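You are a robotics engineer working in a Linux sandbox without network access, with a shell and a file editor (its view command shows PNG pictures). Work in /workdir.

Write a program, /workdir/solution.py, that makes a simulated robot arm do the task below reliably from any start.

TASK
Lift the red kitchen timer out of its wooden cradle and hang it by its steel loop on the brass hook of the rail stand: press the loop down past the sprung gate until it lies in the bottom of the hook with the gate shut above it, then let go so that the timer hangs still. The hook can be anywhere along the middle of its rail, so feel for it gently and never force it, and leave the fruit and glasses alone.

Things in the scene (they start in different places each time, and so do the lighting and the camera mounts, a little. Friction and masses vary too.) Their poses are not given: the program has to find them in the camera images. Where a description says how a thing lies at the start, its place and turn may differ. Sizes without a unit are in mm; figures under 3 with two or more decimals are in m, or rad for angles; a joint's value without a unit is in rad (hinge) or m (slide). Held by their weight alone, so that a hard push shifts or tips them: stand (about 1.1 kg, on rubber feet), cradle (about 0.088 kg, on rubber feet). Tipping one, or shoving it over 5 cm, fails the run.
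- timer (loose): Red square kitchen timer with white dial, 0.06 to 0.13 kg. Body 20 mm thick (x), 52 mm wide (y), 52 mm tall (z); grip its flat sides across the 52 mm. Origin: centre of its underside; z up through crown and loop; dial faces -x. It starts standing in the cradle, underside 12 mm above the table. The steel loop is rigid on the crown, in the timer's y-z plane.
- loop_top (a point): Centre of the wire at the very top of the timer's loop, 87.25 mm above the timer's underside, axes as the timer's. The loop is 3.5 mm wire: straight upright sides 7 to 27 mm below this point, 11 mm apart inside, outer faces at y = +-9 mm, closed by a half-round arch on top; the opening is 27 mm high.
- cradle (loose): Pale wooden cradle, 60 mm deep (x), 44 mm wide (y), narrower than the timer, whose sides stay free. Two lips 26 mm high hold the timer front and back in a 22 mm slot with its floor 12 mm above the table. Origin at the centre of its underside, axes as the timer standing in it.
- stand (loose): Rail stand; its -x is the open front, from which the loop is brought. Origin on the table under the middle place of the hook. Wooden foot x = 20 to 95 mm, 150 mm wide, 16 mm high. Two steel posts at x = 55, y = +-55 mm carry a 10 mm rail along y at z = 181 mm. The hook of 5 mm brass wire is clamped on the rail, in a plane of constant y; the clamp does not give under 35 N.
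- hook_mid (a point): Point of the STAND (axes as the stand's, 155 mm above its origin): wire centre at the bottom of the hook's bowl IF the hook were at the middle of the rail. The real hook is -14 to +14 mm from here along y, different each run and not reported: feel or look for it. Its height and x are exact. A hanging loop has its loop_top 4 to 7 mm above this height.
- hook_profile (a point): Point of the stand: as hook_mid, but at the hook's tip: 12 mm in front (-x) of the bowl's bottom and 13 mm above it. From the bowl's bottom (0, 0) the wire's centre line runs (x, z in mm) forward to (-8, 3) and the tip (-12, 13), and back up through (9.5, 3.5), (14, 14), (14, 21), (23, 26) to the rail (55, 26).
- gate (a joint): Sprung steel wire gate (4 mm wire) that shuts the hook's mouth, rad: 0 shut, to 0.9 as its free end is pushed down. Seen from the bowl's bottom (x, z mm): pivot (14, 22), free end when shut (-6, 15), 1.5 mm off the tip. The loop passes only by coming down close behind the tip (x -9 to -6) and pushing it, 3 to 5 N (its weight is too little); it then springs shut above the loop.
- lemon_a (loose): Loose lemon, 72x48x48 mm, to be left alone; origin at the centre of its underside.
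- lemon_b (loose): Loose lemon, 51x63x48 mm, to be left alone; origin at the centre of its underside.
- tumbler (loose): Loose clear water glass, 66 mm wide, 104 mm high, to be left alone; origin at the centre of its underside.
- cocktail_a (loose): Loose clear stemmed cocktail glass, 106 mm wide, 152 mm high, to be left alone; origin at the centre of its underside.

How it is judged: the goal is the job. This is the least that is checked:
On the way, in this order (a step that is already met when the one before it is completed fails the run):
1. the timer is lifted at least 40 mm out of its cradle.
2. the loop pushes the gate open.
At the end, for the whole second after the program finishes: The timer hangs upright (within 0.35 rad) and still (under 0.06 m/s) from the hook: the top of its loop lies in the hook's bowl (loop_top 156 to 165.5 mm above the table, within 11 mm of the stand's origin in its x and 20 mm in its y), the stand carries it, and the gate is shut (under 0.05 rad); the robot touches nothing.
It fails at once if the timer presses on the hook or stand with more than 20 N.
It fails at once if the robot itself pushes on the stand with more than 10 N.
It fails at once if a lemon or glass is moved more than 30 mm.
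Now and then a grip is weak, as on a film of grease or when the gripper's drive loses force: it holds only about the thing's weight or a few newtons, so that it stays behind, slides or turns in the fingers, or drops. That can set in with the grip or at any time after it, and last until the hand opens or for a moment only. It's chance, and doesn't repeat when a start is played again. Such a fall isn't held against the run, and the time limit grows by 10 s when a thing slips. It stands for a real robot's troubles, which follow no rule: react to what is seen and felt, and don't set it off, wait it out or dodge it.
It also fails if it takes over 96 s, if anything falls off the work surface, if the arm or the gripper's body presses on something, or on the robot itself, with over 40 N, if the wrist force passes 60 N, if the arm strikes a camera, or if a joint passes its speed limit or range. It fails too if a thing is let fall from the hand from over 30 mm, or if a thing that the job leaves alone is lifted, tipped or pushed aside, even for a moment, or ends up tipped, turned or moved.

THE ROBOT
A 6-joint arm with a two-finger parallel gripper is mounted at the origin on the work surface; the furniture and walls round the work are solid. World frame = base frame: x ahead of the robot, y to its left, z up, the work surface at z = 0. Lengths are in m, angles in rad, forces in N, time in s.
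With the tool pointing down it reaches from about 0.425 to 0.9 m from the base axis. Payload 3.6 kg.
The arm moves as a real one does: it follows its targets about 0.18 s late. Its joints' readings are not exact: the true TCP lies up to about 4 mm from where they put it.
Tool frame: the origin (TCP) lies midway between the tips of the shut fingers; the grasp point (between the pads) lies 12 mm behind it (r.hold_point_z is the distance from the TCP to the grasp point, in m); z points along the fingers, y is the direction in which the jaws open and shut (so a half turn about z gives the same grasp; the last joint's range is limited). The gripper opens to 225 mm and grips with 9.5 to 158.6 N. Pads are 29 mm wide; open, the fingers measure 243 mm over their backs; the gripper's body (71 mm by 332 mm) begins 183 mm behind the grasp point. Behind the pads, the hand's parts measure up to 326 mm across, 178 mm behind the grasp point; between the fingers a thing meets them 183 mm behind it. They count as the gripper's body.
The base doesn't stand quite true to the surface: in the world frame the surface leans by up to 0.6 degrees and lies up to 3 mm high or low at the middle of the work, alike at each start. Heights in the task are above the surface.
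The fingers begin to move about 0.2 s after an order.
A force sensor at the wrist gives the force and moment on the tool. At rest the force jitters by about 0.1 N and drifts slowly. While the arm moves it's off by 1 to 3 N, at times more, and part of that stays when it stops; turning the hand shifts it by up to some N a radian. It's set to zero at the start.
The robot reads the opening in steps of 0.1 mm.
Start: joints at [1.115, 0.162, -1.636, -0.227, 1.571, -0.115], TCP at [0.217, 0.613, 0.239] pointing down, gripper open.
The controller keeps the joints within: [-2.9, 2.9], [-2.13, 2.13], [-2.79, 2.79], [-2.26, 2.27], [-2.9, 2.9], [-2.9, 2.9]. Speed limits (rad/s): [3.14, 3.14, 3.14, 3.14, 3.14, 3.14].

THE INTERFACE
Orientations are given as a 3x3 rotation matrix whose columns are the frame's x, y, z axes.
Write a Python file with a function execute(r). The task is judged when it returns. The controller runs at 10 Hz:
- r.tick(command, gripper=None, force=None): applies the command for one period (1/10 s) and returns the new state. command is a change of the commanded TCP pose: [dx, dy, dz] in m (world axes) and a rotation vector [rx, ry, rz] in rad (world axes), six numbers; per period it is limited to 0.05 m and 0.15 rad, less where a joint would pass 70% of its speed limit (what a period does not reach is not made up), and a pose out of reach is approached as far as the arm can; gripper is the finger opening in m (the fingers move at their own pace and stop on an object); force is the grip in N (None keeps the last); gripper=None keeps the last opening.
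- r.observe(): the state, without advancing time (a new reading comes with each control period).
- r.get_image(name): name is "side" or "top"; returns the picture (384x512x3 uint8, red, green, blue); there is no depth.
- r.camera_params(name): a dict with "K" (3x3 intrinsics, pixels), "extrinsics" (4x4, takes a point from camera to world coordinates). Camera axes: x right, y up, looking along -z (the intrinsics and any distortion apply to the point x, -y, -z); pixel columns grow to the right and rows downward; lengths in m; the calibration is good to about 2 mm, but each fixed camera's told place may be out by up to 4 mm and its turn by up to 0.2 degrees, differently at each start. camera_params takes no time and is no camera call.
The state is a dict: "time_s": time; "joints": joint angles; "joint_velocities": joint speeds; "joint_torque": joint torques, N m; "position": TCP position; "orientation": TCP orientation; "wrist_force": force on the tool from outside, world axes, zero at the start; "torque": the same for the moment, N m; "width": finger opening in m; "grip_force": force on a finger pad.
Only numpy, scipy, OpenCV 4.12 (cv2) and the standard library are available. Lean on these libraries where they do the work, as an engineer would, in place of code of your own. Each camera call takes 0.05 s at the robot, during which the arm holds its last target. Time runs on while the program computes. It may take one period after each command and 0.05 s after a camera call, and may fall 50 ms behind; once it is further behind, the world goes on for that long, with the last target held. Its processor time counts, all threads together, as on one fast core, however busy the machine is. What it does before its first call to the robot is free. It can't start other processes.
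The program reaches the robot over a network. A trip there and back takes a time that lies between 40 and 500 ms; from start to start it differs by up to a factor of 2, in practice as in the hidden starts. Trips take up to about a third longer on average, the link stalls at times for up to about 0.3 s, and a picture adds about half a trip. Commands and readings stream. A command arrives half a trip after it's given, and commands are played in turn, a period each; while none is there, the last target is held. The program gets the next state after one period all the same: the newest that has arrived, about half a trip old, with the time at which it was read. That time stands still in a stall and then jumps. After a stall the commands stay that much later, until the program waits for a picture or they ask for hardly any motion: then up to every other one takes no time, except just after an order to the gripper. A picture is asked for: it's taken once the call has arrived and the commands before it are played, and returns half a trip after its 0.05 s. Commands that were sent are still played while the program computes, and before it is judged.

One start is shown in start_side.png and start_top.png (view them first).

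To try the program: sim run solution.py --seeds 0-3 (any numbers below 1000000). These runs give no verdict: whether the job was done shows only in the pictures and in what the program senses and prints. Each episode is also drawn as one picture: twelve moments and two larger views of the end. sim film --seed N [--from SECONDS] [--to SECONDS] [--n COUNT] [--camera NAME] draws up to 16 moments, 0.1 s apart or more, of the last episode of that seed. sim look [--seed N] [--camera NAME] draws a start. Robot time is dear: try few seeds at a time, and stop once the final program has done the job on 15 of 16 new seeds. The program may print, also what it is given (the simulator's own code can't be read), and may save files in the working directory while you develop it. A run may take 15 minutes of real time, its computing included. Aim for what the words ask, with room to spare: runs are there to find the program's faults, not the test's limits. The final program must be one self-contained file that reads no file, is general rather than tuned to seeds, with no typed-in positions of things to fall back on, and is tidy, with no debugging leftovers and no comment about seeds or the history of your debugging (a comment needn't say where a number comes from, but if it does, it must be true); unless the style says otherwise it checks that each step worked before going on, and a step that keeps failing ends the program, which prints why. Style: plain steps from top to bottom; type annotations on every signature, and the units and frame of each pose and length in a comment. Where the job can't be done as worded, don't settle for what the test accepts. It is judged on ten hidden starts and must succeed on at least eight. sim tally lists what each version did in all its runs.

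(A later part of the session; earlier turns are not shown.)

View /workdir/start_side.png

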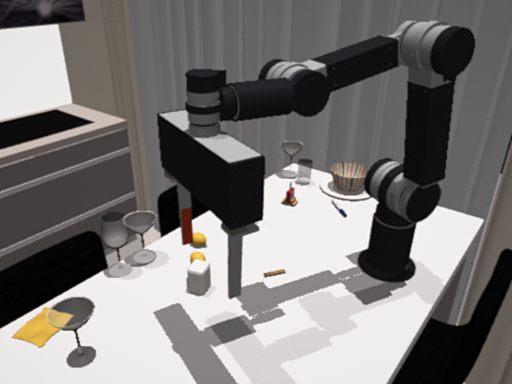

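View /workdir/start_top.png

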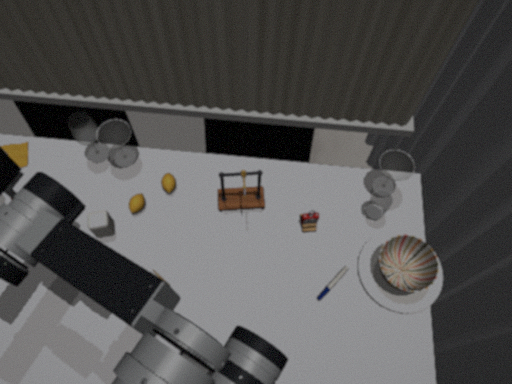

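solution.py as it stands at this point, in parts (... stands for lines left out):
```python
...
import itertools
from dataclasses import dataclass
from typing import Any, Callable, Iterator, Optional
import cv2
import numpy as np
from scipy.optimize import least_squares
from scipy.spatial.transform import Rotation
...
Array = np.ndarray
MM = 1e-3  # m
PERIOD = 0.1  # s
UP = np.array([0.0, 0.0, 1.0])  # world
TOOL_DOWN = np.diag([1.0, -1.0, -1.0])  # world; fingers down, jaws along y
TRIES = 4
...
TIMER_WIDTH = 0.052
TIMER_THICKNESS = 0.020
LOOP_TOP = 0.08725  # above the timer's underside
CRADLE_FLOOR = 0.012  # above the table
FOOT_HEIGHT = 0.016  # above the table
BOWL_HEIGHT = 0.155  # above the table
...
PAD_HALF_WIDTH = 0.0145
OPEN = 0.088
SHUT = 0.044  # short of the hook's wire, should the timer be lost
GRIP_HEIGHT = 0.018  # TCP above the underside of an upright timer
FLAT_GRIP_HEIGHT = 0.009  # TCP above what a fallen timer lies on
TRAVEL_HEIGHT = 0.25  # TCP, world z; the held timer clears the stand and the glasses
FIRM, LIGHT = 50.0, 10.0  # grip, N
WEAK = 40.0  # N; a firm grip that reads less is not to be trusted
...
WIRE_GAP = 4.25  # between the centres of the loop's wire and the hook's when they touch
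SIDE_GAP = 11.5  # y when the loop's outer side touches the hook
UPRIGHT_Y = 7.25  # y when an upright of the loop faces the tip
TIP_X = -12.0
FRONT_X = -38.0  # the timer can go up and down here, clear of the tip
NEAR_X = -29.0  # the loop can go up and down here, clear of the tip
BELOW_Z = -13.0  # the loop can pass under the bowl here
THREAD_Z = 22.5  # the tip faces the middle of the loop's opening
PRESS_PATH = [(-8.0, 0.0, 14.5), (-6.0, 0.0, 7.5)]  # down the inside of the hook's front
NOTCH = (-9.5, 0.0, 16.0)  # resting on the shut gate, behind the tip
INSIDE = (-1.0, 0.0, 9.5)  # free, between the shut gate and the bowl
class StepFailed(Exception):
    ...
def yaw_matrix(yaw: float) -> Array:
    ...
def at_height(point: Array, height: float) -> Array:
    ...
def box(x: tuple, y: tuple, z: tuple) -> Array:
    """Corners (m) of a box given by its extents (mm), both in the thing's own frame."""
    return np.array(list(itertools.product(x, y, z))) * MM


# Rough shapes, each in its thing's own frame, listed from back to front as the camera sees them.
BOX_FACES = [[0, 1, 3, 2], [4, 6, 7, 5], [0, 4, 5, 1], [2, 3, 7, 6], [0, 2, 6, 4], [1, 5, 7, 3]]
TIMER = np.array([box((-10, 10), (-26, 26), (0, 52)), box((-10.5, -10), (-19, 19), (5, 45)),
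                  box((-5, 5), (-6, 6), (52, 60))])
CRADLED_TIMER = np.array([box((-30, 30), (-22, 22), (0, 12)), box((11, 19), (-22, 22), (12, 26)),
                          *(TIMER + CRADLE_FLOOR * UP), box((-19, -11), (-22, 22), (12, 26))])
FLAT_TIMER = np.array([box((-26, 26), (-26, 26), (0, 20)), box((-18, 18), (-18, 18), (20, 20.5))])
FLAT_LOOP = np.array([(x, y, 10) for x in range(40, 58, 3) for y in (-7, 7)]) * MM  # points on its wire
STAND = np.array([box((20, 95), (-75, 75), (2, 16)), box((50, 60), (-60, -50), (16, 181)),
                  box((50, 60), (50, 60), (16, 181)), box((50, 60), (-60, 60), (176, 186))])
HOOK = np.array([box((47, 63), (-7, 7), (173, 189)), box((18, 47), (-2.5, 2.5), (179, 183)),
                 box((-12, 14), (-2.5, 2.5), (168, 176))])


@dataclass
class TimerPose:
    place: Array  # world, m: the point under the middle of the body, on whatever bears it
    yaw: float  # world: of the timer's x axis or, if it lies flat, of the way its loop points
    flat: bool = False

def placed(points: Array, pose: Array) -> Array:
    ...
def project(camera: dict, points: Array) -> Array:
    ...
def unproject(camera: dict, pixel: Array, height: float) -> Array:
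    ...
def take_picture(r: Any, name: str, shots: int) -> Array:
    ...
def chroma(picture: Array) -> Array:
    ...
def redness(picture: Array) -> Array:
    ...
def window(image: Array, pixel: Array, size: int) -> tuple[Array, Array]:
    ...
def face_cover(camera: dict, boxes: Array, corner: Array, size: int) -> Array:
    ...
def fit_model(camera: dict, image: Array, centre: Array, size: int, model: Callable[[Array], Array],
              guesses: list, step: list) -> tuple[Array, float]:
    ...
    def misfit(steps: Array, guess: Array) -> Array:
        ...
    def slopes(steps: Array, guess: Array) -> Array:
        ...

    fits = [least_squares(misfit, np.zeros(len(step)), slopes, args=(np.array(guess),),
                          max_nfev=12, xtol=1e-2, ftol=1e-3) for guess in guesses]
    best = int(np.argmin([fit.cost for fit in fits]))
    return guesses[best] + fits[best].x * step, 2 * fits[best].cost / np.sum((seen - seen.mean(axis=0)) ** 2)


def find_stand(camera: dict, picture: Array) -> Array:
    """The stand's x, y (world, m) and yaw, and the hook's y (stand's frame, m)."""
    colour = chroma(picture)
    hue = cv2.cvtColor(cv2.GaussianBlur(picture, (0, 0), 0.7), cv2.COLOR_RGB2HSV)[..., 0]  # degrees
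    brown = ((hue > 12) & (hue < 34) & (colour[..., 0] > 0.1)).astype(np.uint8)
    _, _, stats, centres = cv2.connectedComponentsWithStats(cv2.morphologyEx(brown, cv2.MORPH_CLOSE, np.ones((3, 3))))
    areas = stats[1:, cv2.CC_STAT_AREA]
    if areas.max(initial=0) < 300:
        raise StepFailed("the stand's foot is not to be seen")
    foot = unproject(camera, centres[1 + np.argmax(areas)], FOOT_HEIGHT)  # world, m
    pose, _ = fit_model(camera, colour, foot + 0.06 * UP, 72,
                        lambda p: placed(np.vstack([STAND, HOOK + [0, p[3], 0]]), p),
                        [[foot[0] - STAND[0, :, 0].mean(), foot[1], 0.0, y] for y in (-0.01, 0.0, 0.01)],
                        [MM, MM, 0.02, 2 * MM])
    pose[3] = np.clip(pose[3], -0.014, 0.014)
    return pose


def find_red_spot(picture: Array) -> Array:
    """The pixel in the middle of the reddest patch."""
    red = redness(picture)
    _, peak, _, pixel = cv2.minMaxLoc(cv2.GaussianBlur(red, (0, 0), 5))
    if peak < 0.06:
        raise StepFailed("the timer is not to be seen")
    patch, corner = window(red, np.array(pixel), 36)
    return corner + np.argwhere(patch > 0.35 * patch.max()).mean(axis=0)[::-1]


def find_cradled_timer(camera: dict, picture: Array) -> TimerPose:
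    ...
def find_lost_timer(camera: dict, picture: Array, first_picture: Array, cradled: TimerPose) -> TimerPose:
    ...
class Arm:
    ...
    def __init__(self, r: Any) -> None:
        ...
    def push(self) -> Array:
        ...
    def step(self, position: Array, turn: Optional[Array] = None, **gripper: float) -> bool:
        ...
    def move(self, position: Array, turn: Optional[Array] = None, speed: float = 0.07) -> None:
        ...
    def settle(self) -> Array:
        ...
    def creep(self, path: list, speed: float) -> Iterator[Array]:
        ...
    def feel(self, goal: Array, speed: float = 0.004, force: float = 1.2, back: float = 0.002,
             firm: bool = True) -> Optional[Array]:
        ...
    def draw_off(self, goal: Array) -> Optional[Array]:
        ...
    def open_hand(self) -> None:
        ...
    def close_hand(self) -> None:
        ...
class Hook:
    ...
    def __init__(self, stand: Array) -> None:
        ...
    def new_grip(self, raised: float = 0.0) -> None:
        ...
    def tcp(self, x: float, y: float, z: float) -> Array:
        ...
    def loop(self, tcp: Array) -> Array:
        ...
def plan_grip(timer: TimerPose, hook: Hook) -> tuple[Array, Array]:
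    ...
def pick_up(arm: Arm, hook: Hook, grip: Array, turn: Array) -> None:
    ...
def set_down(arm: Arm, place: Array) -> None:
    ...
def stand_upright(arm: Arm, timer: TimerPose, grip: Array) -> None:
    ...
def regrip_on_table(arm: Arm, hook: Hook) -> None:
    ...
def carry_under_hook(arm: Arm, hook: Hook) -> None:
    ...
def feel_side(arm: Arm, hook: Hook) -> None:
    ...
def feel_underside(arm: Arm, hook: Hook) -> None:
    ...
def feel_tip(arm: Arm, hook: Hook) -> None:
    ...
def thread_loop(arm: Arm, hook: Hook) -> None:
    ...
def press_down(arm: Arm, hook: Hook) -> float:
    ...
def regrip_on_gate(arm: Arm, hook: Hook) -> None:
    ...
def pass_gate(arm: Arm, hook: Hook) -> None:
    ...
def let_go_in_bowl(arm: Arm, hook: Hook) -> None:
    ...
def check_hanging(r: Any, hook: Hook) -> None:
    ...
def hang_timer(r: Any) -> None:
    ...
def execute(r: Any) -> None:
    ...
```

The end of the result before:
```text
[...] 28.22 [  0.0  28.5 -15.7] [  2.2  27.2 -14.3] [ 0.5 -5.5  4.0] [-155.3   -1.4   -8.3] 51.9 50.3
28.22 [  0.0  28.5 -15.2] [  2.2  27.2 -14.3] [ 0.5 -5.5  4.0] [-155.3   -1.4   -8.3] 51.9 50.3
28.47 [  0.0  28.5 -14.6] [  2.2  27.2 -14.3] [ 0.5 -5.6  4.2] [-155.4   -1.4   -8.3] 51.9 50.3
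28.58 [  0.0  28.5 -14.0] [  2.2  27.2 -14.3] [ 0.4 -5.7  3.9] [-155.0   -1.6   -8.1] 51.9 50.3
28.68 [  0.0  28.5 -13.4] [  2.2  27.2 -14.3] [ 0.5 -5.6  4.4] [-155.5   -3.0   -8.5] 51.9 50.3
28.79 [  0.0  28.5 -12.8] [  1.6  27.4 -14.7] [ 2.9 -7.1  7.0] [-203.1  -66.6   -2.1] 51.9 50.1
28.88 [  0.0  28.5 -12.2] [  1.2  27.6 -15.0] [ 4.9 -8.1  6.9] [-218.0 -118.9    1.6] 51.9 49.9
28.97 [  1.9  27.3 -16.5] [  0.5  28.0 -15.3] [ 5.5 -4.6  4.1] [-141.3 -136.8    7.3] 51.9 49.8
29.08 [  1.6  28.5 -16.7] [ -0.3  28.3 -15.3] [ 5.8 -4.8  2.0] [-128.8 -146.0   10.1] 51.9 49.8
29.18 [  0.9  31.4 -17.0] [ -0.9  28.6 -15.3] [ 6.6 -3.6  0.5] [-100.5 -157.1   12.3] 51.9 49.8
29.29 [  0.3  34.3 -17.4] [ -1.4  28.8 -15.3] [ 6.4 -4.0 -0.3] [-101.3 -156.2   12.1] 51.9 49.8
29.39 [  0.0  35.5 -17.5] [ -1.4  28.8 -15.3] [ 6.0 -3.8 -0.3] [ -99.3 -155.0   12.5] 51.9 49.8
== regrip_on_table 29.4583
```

```bash
cd /workdir && cat > vf.py <<'E'
import pickle,sys,numpy as np,cv2
import solution as S
np.set_printoptions(precision=4,suppress=True)
L,im,cams=pickle.load(open('data/r42.pkl','rb'))
class R:
    i=0
    def get_image(s,n): s.i+=1; return im[s.i-1][1]
pic=S.take_picture(R(),'top',2);cam=cams['top']
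pose=S.find_stand(cam,pic);print(pose)
c=S.project(cam,S.placed(np.array([0.04,0,0.08]),pose))
w,corner=S.window(pic,c,90);k=9
o=cv2.resize(np.clip(w*200,0,255).astype(np.uint8),None,fx=k,fy=k,interpolation=cv2.INTER_CUBIC);o2=o.copy()
for b in S.placed(np.vstack([S.STAND,S.HOOK+[0,pose[3],0]]),pose):
    p=(S.project(cam,b)-corner+.5)*k
    for f in S.BOX_FACES: cv2.polylines(o2,[p[f].astype(np.int32)],True,(0,255,0),1)
cv2.imwrite('v.png',np.hstack([o,o2])[...,::-1])
E
python3 vf.py; ls; ls data | wc -l
```

View /workdir/v.png

```text
[ 0.5702 -0.0382  0.2666  0.014 ]
data
dev.py
exp1.py
fault.py
gr.py
kin.py
m1.png
m2.png
pics
pk.py
pl.py
probe1.py
probe2.py
solution.py
start_side.png
start_top.png
t1.py
t2.py
t3.py
t4.py
v.png
vf.py
vis.py
wrap.py
43
```

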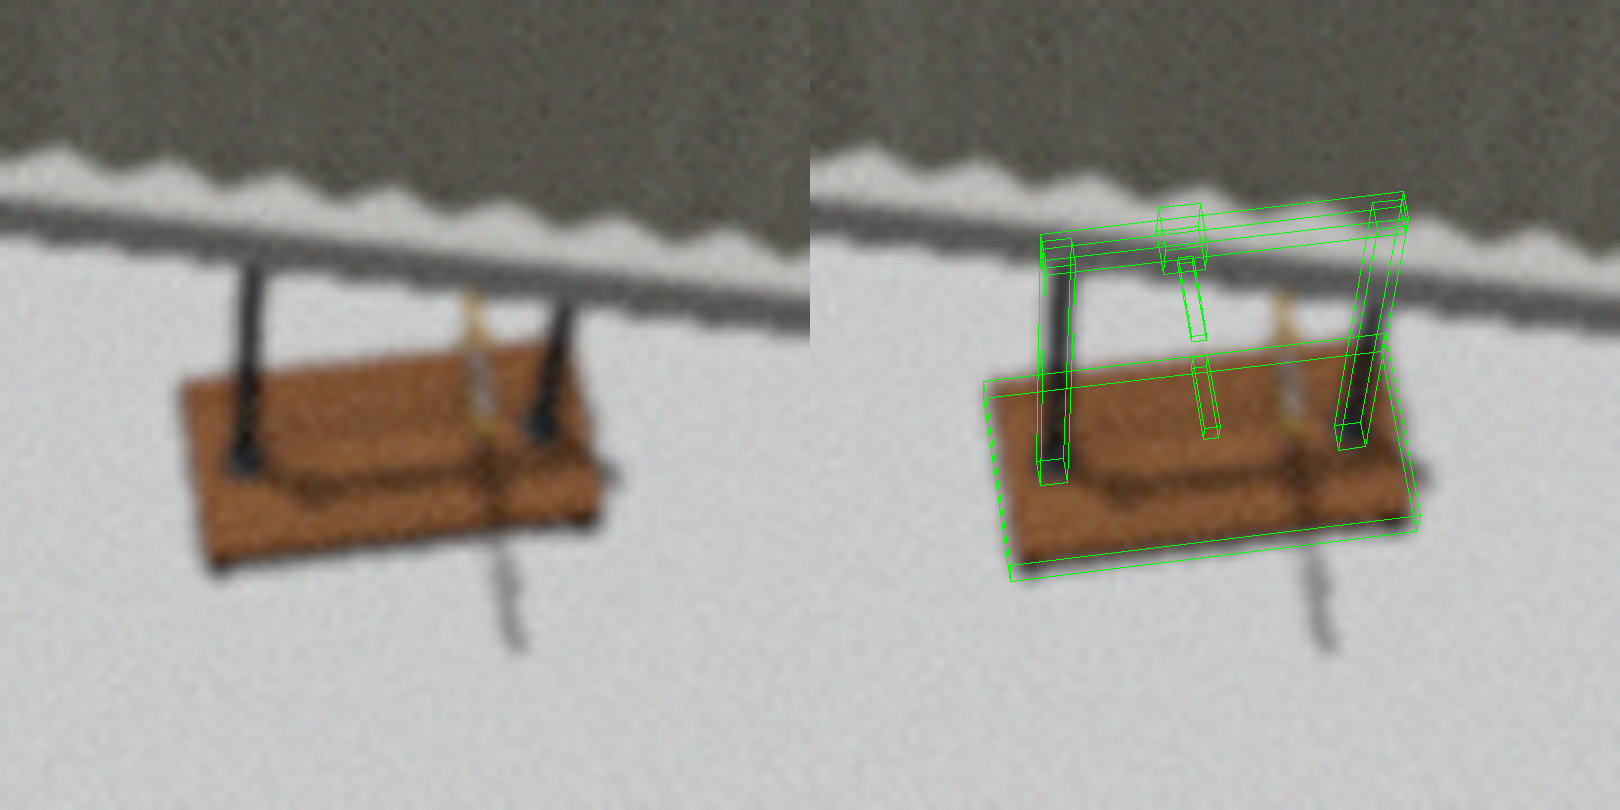

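```bash
cd /workdir && cat > vf2.py <<'E'
import pickle,sys,numpy as np,cv2,glob
import solution as S
np.set_printoptions(precision=4,suppress=True)
seen=set()
for f in sorted(glob.glob('data/*')):
    try:
        d=pickle.load(open(f,'rb')); L,im,cams=d
        class R:
            i=0
            def get_image(s,n): s.i+=1; return im[s.i-1][1]
        pic=S.take_picture(R(),'top',2);cam=cams['top']
    except Exception as e: print(f,'skip',type(e).__name__); continue
    k=tuple(cam['extrinsics'][:3,3].round(4))
    if k in seen: continue
    seen.add(k);print(f,S.find_stand(cam,pic),k)
E
python3 vf2.py; sim look --help; sim look --seed 300 --camera top
```

```text
data/e1.pkl skip IndexError
data/p0.pkl skip IndexError
data/p1.pkl skip IndexError
data/p2.pkl skip IndexError
data/p3.pkl skip IndexError
data/p4.pkl skip IndexError
data/p5.pkl skip IndexError
data/p6.pkl skip IndexError
data/p7.pkl skip IndexError
data/p8.pkl skip IndexError
data/p9.pkl skip IndexError
data/r11.pkl [ 0.5214 -0.2146 -0.2056 -0.0032] (np.float64(-0.0261), np.float64(-0.035), np.float64(1.3017))
data/r12.pkl [ 0.5257  0.2283 -0.0252  0.0016] (np.float64(-0.0279), np.float64(-0.0336), np.float64(1.3042))
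data/r13.pkl [ 0.5425 -0.0867 -0.2743 -0.0024] (np.float64(-0.0436), np.float64(-0.0403), np.float64(1.3307))
data/r14.pkl [ 0.4229  0.1409 -0.2052 -0.002 ] (np.float64(-0.028), np.float64(-0.0408), np.float64(1.3261))
data/r15.pkl [ 0.4991  0.0334 -0.087   0.0122] (np.float64(-0.0302), np.float64(-0.0221), np.float64(1.3072))
data/r16.pkl [ 0.4809 -0.03   -0.2232 -0.0086] (np.float64(-0.0525), np.float64(-0.0347), np.float64(1.331))
data/r17.pkl [ 0.473   0.0341 -0.0933  0.0118] (np.float64(-0.0261), np.float64(-0.0236), np.float64(1.3005))
data/r18.pkl [ 0.5108 -0.2428  0.2148  0.0124] (np.float64(-0.0535), np.float64(-0.0272), np.float64(1.3209))
data/r19.pkl [ 0.5343  0.0623  0.229  -0.0131] (np.float64(-0.0438), np.float64(-0.0539), np.float64(1.3303))
data/r21.pkl [ 0.4553  0.1648  0.2284 -0.0139] (np.float64(-0.0503), np.float64(-0.0359), np.float64(1.3012))
data/r22.pkl [ 0.4642  0.2296  0.2384 -0.014 ] (np.float64(-0.0561), np.float64(-0.0406), np.float64(1.3269))
data/r23.pkl [ 0.4665 -0.2004  0.1959 -0.0002] (np.float64(-0.0401), np.float64(-0.0373), np.float64(1.3341))
data/r36.pkl [ 0.4816 -0.1225  0.0151 -0.011 ] (np.float64(-0.0428), np.float64(-0.0194), np.float64(1.3235))
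data/r37.pkl [ 0.4735 -0.2633 -0.1343 -0.0113] (np.float64(-0.0421), np.float64(-0.0487), np.float64(1.3237))
data/r42.pkl [ 0.5702 -0.0382  0.2666  0.014 ] (np.float64(-0.0228), np.float64(-0.0374), np.float64(1.3357))
usage: sim look [-h] [--seed SEED] [--camera CAMERA]

options:
  -h, --help       show this help message and exit
  --seed SEED
  --camera CAMERA
picture: /workdir/pics/look_13.png
```

```bash
cd /workdir && mkdir -p looks && time (for s in $(seq 300 379) 208; do p=$(sim look --seed $s --camera top | sed 's/picture: //'); cp $p looks/$s.png; done); python3 -c "
import cv2;print(cv2.imread('looks/300.png').shape)"
```

```text
(384, 512, 3)

real	2m52.813s
user	0m2.559s
sys	0m0.729s
```

```bash
cd /workdir && cat > vl.py <<'E'
import pickle,sys,numpy as np,cv2,glob
import solution as S
np.set_printoptions(precision=4,suppress=True)
cam=pickle.load(open('data/r36.pkl','rb'))[2]['top']
T=[]
for f in sorted(glob.glob('looks/*')):
    im=cv2.imread(f)[...,::-1]
    class R:
        def get_image(s,n): return im
    pic=S.take_picture(R(),'top',1)
    pose=S.find_stand(cam,pic)
    c=S.project(cam,S.placed(np.array([0.04,0,0.08]),pose))
    w,corner=S.window(pic,c,66);k=3
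    o=cv2.resize(np.clip(w*200,0,255).astype(np.uint8),None,fx=k,fy=k,interpolation=cv2.INTER_CUBIC)
    for q in ([-0.03,pose[3],0.17],[-0.02,pose[3],0.17]):
        p=(S.project(cam,S.placed(np.array(q),pose))-corner+.5)*k
        cv2.circle(o,tuple(int(v) for v in p),2,(0,200,0),-1)
    cv2.putText(o,'%s %.0f %.0f'%(f[6:9],pose[0]*1e3,pose[3]*1e3),(2,192),0,.5,(255,0,0),1)
    T.append(o)
T+= [T[0]*0]*(-len(T)%9)
cv2.imwrite('v.png',np.vstack([np.hstack(T[i:i+9]) for i in range(0,len(T),9)])[...,::-1])
E
python3 vl.py
```

View /workdir/v.png

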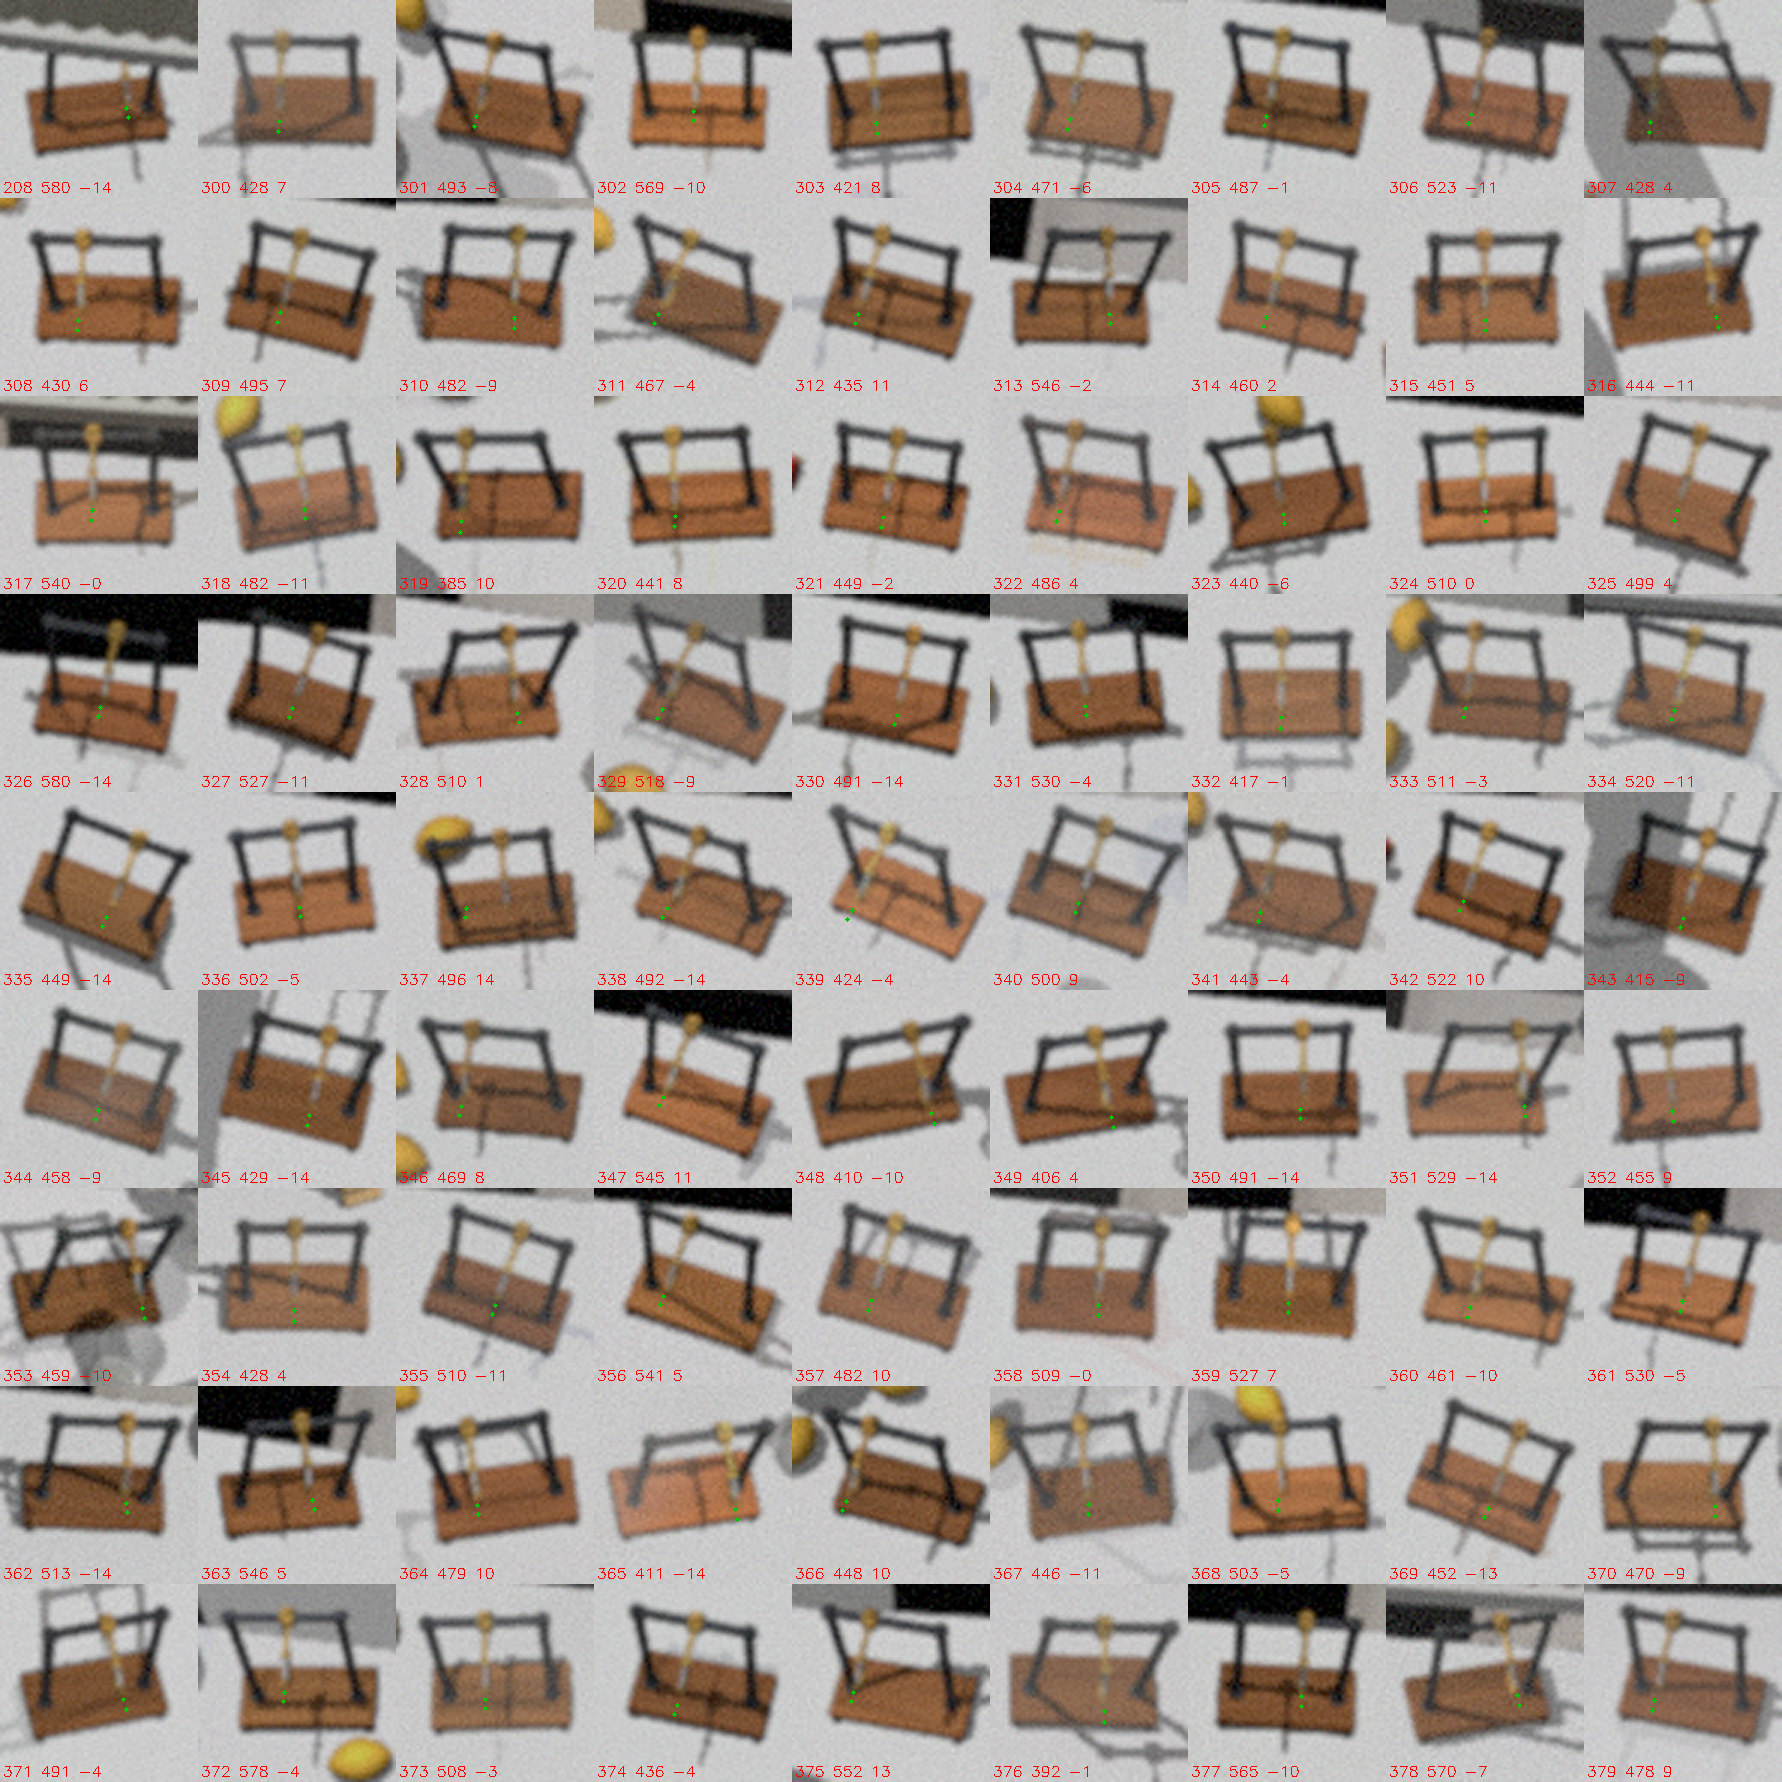

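```bash
cd /workdir && cat > vr.py <<'E'
import pickle,sys,numpy as np,cv2,glob
import solution as S
from solution import *
np.set_printoptions(precision=2,suppress=True,linewidth=200)
cam0=pickle.load(open('data/r36.pkl','rb'))[2]['top']
def scan(camera,picture,pose):
    ys=np.arange(-17,17.1,0.5)*MM
    def ridge(image,start,end):
        wire=np.linspace(start,end,12)*MM
        def along(dy):
            pts=wire+(ys+dy)[:,None,None]*[0,1,0]
            return cv2.remap(image,project(camera,placed(pts,pose)).astype(np.float32),None,cv2.INTER_LINEAR)
        return np.maximum(along(0)-np.maximum(along(-7*MM),along(7*MM)),0).mean(axis=1)
    p=cv2.GaussianBlur(picture,(0,0),0.6)
    a=ridge(np.ascontiguousarray(chroma(p)[...,1]),(16,0,179),(47,0,181)); b=ridge(np.ascontiguousarray(p[...,1]),(-8,0,169),(14,0,177))
    s=a+b;i=np.argmax(s)
    far=s[abs(ys-ys[i])>0.006].max()
    return ys[i]*1e3,a[i],b[i],far/s[i]
def cases():
    for f in sorted(glob.glob('looks/*')):
        im=cv2.imread(f)[...,::-1]; yield f,cam0,[im,im]
    for k in (11,12,13,14,15,16,17,18,19,21,22,23,36,37,42):
        L,im,c=pickle.load(open(f'data/r{k}.pkl','rb')); yield k,c['top'],[im[0][1],im[1][1]]
if __name__=='__main__':
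  for f,cam,ims in cases():
    class R:
        def get_image(s,n): return ims.pop()
    pic=take_picture(R(),'top',2);pose=find_stand(cam,pic);r=scan(cam,pic,pose)
    print(f,'%.1f'%(pose[3]*1e3),np.array(r),'<<<<' if abs(r[0]-pose[3]*1e3)>2.2 else '')
E
python3 vr.py
```

```text
looks/208.png -14.0 [-17.     0.03   0.04   0.14] <<<<
looks/300.png 7.4 [8.5  0.09 0.04 0.06] 
looks/301.png -7.9 [-7.    0.09  0.05  0.06] 
looks/302.png -9.5 [-9.5   0.12  0.08  0.05] 
looks/303.png 8.2 [8.5  0.11 0.09 0.03] 
looks/304.png -5.9 [-4.    0.08  0.03  0.07] 
looks/305.png -1.1 [0.   0.1  0.09 0.04] 
looks/306.png -10.7 [-9.5   0.08  0.05  0.09] 
looks/307.png 3.5 [4.   0.05 0.05 0.02] 
looks/308.png 6.4 [6.5  0.11 0.14 0.02] 
looks/309.png 6.6 [6.5  0.1  0.09 0.03] 
looks/310.png -8.8 [-9.5   0.09  0.13  0.02] 
looks/311.png -3.6 [-3.5   0.07  0.07  0.  ] 
looks/312.png 10.6 [11.5   0.09  0.13  0.03] 
looks/313.png -2.0 [-3.5   0.09  0.09  0.14] 
looks/314.png 1.9 [2.5  0.1  0.1  0.03] 
looks/315.png 4.5 [4.   0.09 0.09 0.03] 
looks/316.png -11.2 [-11.5    0.11   0.12   0.02] 
looks/317.png -0.2 [0.5  0.12 0.07 0.03] 
looks/318.png -11.1 [-13.     0.14   0.06   0.03] 
looks/319.png 10.2 [11.    0.1   0.02  0.2 ] 
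looks/320.png 7.7 [8.   0.13 0.08 0.02] 
looks/321.png -2.0 [-1.    0.1   0.08  0.05] 
looks/322.png 4.0 [5.5  0.08 0.09 0.  ] 
looks/323.png -6.1 [-4.5   0.09  0.05  0.07] 
looks/324.png 0.1 [0.   0.13 0.1  0.03] 
looks/325.png 4.1 [4.   0.11 0.04 0.03] 
looks/326.png -13.6 [-13.5    0.12   0.05   0.09] 
looks/327.png -11.2 [-10.     0.09   0.05   0.04] 
looks/328.png 1.1 [0.5  0.1  0.07 0.15] 
looks/329.png -9.0 [-8.    0.05  0.07  0.02] 
looks/330.png -13.6 [-13.     0.1    0.09   0.02] 
looks/331.png -3.8 [-3.5   0.12  0.06  0.03] 
looks/332.png -1.2 [-1.    0.09  0.11  0.01] 
looks/333.png -2.8 [-2.    0.08  0.06  0.04] 
looks/334.png -10.6 [-9.5   0.12  0.06  0.05] 
looks/335.png -14.0 [-15.5    0.11   0.06   0.03] 
looks/336.png -4.6 [-4.5   0.1   0.06  0.07] 
looks/337.png 14.0 [-17.     0.06   0.     0.08] <<<<
looks/338.png -14.0 [-16.     0.06   0.08   0.02] 
looks/339.png -4.4 [-3.    0.09  0.06  0.03] 
looks/340.png 8.8 [8.5  0.1  0.1  0.06] 
looks/341.png -3.7 [-2.    0.07  0.03  0.08] 
looks/342.png 9.8 [10.    0.12  0.1   0.02] 
looks/343.png -9.0 [-9.    0.09  0.13  0.01] 
looks/344.png -8.9 [-9.    0.09  0.08  0.02] 
looks/345.png -13.5 [-14.     0.1    0.11   0.04] 
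looks/346.png 7.6 [9.   0.08 0.06 0.14] 
looks/347.png 10.9 [11.5   0.11  0.12  0.03] 
looks/348.png -10.1 [-10.     0.07   0.12   0.04] 
looks/349.png 4.0 [4.   0.1  0.11 0.01] 
looks/350.png -14.0 [-17.     0.12   0.04   0.05] <<<<
looks/351.png -13.9 [-14.     0.08   0.12   0.05] 
looks/352.png 8.8 [9.   0.09 0.05 0.04] 
looks/353.png -10.3 [-11.5    0.1    0.17   0.01] 
looks/354.png 4.0 [4.   0.08 0.04 0.05] 
looks/355.png -10.6 [-10.     0.11   0.08   0.01] 
looks/356.png 5.3 [6.5  0.1  0.07 0.05] 
looks/357.png 9.7 [10.    0.1   0.09  0.01] 
looks/358.png -0.1 [-1.    0.09  0.09  0.03] 
looks/359.png 6.5 [6.5  0.13 0.16 0.01] 
looks/360.png -10.4 [-10.     0.09   0.1    0.08] 
looks/361.png -5.5 [-5.    0.1   0.05  0.03] 
looks/362.png -14.0 [-15.     0.12   0.08   0.03] 
looks/363.png 4.8 [4.5  0.12 0.12 0.01] 
looks/364.png 9.8 [10.    0.12  0.12  0.03] 
looks/365.png -14.0 [-17.     0.11   0.09   0.11] <<<<
looks/366.png 9.8 [10.    0.09  0.04  0.13] 
looks/367.png -11.3 [-11.     0.1    0.12   0.04] 
looks/368.png -5.0 [-7.5   0.12  0.03  0.03] <<<<
looks/369.png -12.8 [-13.     0.08   0.06   0.05] 
looks/370.png -9.3 [-10.5    0.1    0.06   0.06] 
looks/371.png -4.0 [-4.5   0.11  0.16  0.01] 
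looks/372.png -4.3 [-3.    0.11  0.08  0.03] 
looks/373.png -2.6 [-1.5   0.11  0.09  0.03] 
looks/374.png -4.4 [-3.    0.1   0.12  0.01] 
looks/375.png 13.2 [13.5   0.08  0.1   0.06] 
looks/376.png -0.6 [-0.5   0.09  0.06  0.06] 
looks/377.png -9.6 [-10.     0.1    0.04   0.03] 
looks/378.png -7.0 [-7.    0.1   0.1   0.02] 
looks/379.png 9.4 [10.5   0.07  0.1   0.02] 
11 -3.2 [-4.    0.14  0.04  0.01] 
12 1.6 [2.5  0.08 0.06 0.05] 
13 -2.4 [-2.5   0.11  0.1   0.01] 
14 -2.0 [-1.    0.09  0.13  0.04] 
15 12.2 [12.5   0.11  0.13  0.04] 
16 -8.6 [-8.5   0.15  0.16  0.01] 
17 11.8 [12.    0.13  0.14  0.04] 
18 12.4 [11.5   0.11  0.16  0.02] 
19 -13.1 [-13.5    0.11   0.06   0.02] 
21 -13.9 [-13.5    0.1    0.07   0.03] 
22 -14.0 [-14.     0.11   0.09   0.02] 
23 -0.2 [-0.5   0.1   0.07  0.07] 
36 -11.0 [-11.5    0.11   0.04   0.05] 
37 -11.3 [-11.     0.12   0.16   0.02] 
42 14.0 [-14.5    0.05   0.06   0.06] <<<<
```

```bash
cd /workdir && cp solution.py old.py && python3 - <<'E'
s=open('solution.py').read()
a=s.index('def find_stand(');b=s.index('def find_red_spot(')
s=s[:a]+'''def find_hook(camera: dict, picture: Array, stand: Array) -> float:
    """The hook's y (stand's frame, m): where along the rail a thin line stands out from both its sides."""
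    ys = np.linspace(-0.017, 0.017, 69)  # stand's frame, m
    smooth = cv2.GaussianBlur(picture, (0, 0), 0.6)
    score = np.zeros(len(ys))
    # The brass stem is yellower than anything under it; the steel gate is greener than the wooden foot.
    for image, wire in ((chroma(smooth)[..., 1], HOOK_STEM), (smooth[..., 1], HOOK_GATE)):
        lines = wire + (ys + [[-0.007], [0.0], [0.007]])[..., None, None] * [0, 1, 0]  # stand's frame, m
        right, middle, left = (cv2.remap(image, pixels, None, cv2.INTER_LINEAR)
                               for pixels in project(camera, placed(lines, stand)).astype(np.float32))
        score += np.maximum(middle - np.maximum(left, right), 0).mean(axis=1)
    if score.max() < 0.025:
        raise StepFailed("the hook is not to be seen")
    return ys[np.argmax(score)]


def find_stand(camera: dict, picture: Array) -> Array:
    """The stand's x, y (world, m) and yaw, and the hook's y (stand's frame, m)."""
    colour = chroma(picture)
    hue = cv2.cvtColor(cv2.GaussianBlur(picture, (0, 0), 0.7), cv2.COLOR_RGB2HSV)[..., 0]  # degrees
    brown = ((hue > 12) & (hue < 34) & (colour[..., 0] > 0.1)).astype(np.uint8)
    _, _, stats, centres = cv2.connectedComponentsWithStats(cv2.morphologyEx(brown, cv2.MORPH_CLOSE, np.ones((3, 3))))
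    areas = stats[1:, cv2.CC_STAT_AREA]
    if areas.max(initial=0) < 300:
        raise StepFailed("the stand's foot is not to be seen")
    foot = unproject(camera, centres[1 + np.argmax(areas)], FOOT_HEIGHT)  # world, m
    yellow = ((hue > 34) & (hue < 70) & (colour[..., 1] > 0.1)).astype(np.uint8)
    colour[cv2.dilate(yellow, np.ones((3, 3))) > 0] = 0  # lemons and brass would pull the fit aside
    pose, _ = fit_model(camera, colour, foot + 0.06 * UP, 72, lambda p: placed(STAND, p),
                        [[foot[0] - STAND[0, :, 0].mean(), foot[1], yaw] for yaw in (-0.2, 0.0, 0.2)], [MM, MM, 0.02])
    return np.append(pose, find_hook(camera, picture, pose))


'''+s[b:]
s=s.replace('''                 box((-12, 14), (-2.5, 2.5), (168, 176))])
''','''                 box((-12, 14), (-2.5, 2.5), (168, 176))])
HOOK_STEM = np.linspace((16, 0, 179), (47, 0, 181), 12) * MM  # points on its wire
HOOK_GATE = np.linspace((-8, 0, 169), (14, 0, 177), 12) * MM  # points on its wire
''')
open('solution.py','w').write(s)
E
cat > vc.py <<'E'
import numpy as np,old,solution as S,vr,time
D=[]
for f,cam,ims in vr.cases():
    class R:
        def get_image(s,n): return ims.pop()
    pic=S.take_picture(R(),'top',2);a=old.find_stand(cam,pic);b=S.find_stand(cam,pic)
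    A,B=S.Hook(a),S.Hook(b);d=np.r_[(A.axes.T@(B.bowl-A.bowl))[:2]*1e3,(b[2]-a[2])*57.3]
    if abs(d).max()>2.5 or isinstance(f,int): print(f,d,b[3]*1e3)
    D.append(d)
D=np.array(D);print(np.median(D,0),np.percentile(abs(D),90,axis=0))
E
python3 vc.py
```

```text
looks/208.png [-0.57 -2.57 -0.43] -17.0
looks/337.png [ -4.84 -36.73   6.2 ] -14.000000000000002
looks/368.png [-1.09 -2.69  0.1 ] -7.500000000000002
11 [-0.3  -0.62  0.22] -3.5000000000000013
12 [ 0.09  0.6  -0.14] 1.9999999999999982
13 [-0.36  0.06  0.21] -2.0000000000000018
14 [0.06 0.97 0.04] -1.0000000000000009
15 [-0.21  0.6   0.2 ] 12.999999999999998
16 [-0.09 -0.45  0.5 ] -8.5
17 [-0.05  0.25  0.02] 12.0
18 [-0.08 -1.02 -0.19] 11.0
19 [-0.37 -0.46 -0.02] -13.500000000000002
21 [-0.56  0.15 -0.21] -14.5
22 [-0.06 -0.06  0.34] -13.500000000000002
23 [-0.13 -0.17 -0.17] -0.5000000000000004
36 [-0.12 -0.34 -0.13] -11.500000000000002
37 [-0.18  0.3  -0.1 ] -11.000000000000002
42 [ -0.4  -28.73  -0.33] -15.000000000000002
[-0.35  0.14  0.02] [0.69 1.72 0.49]
```

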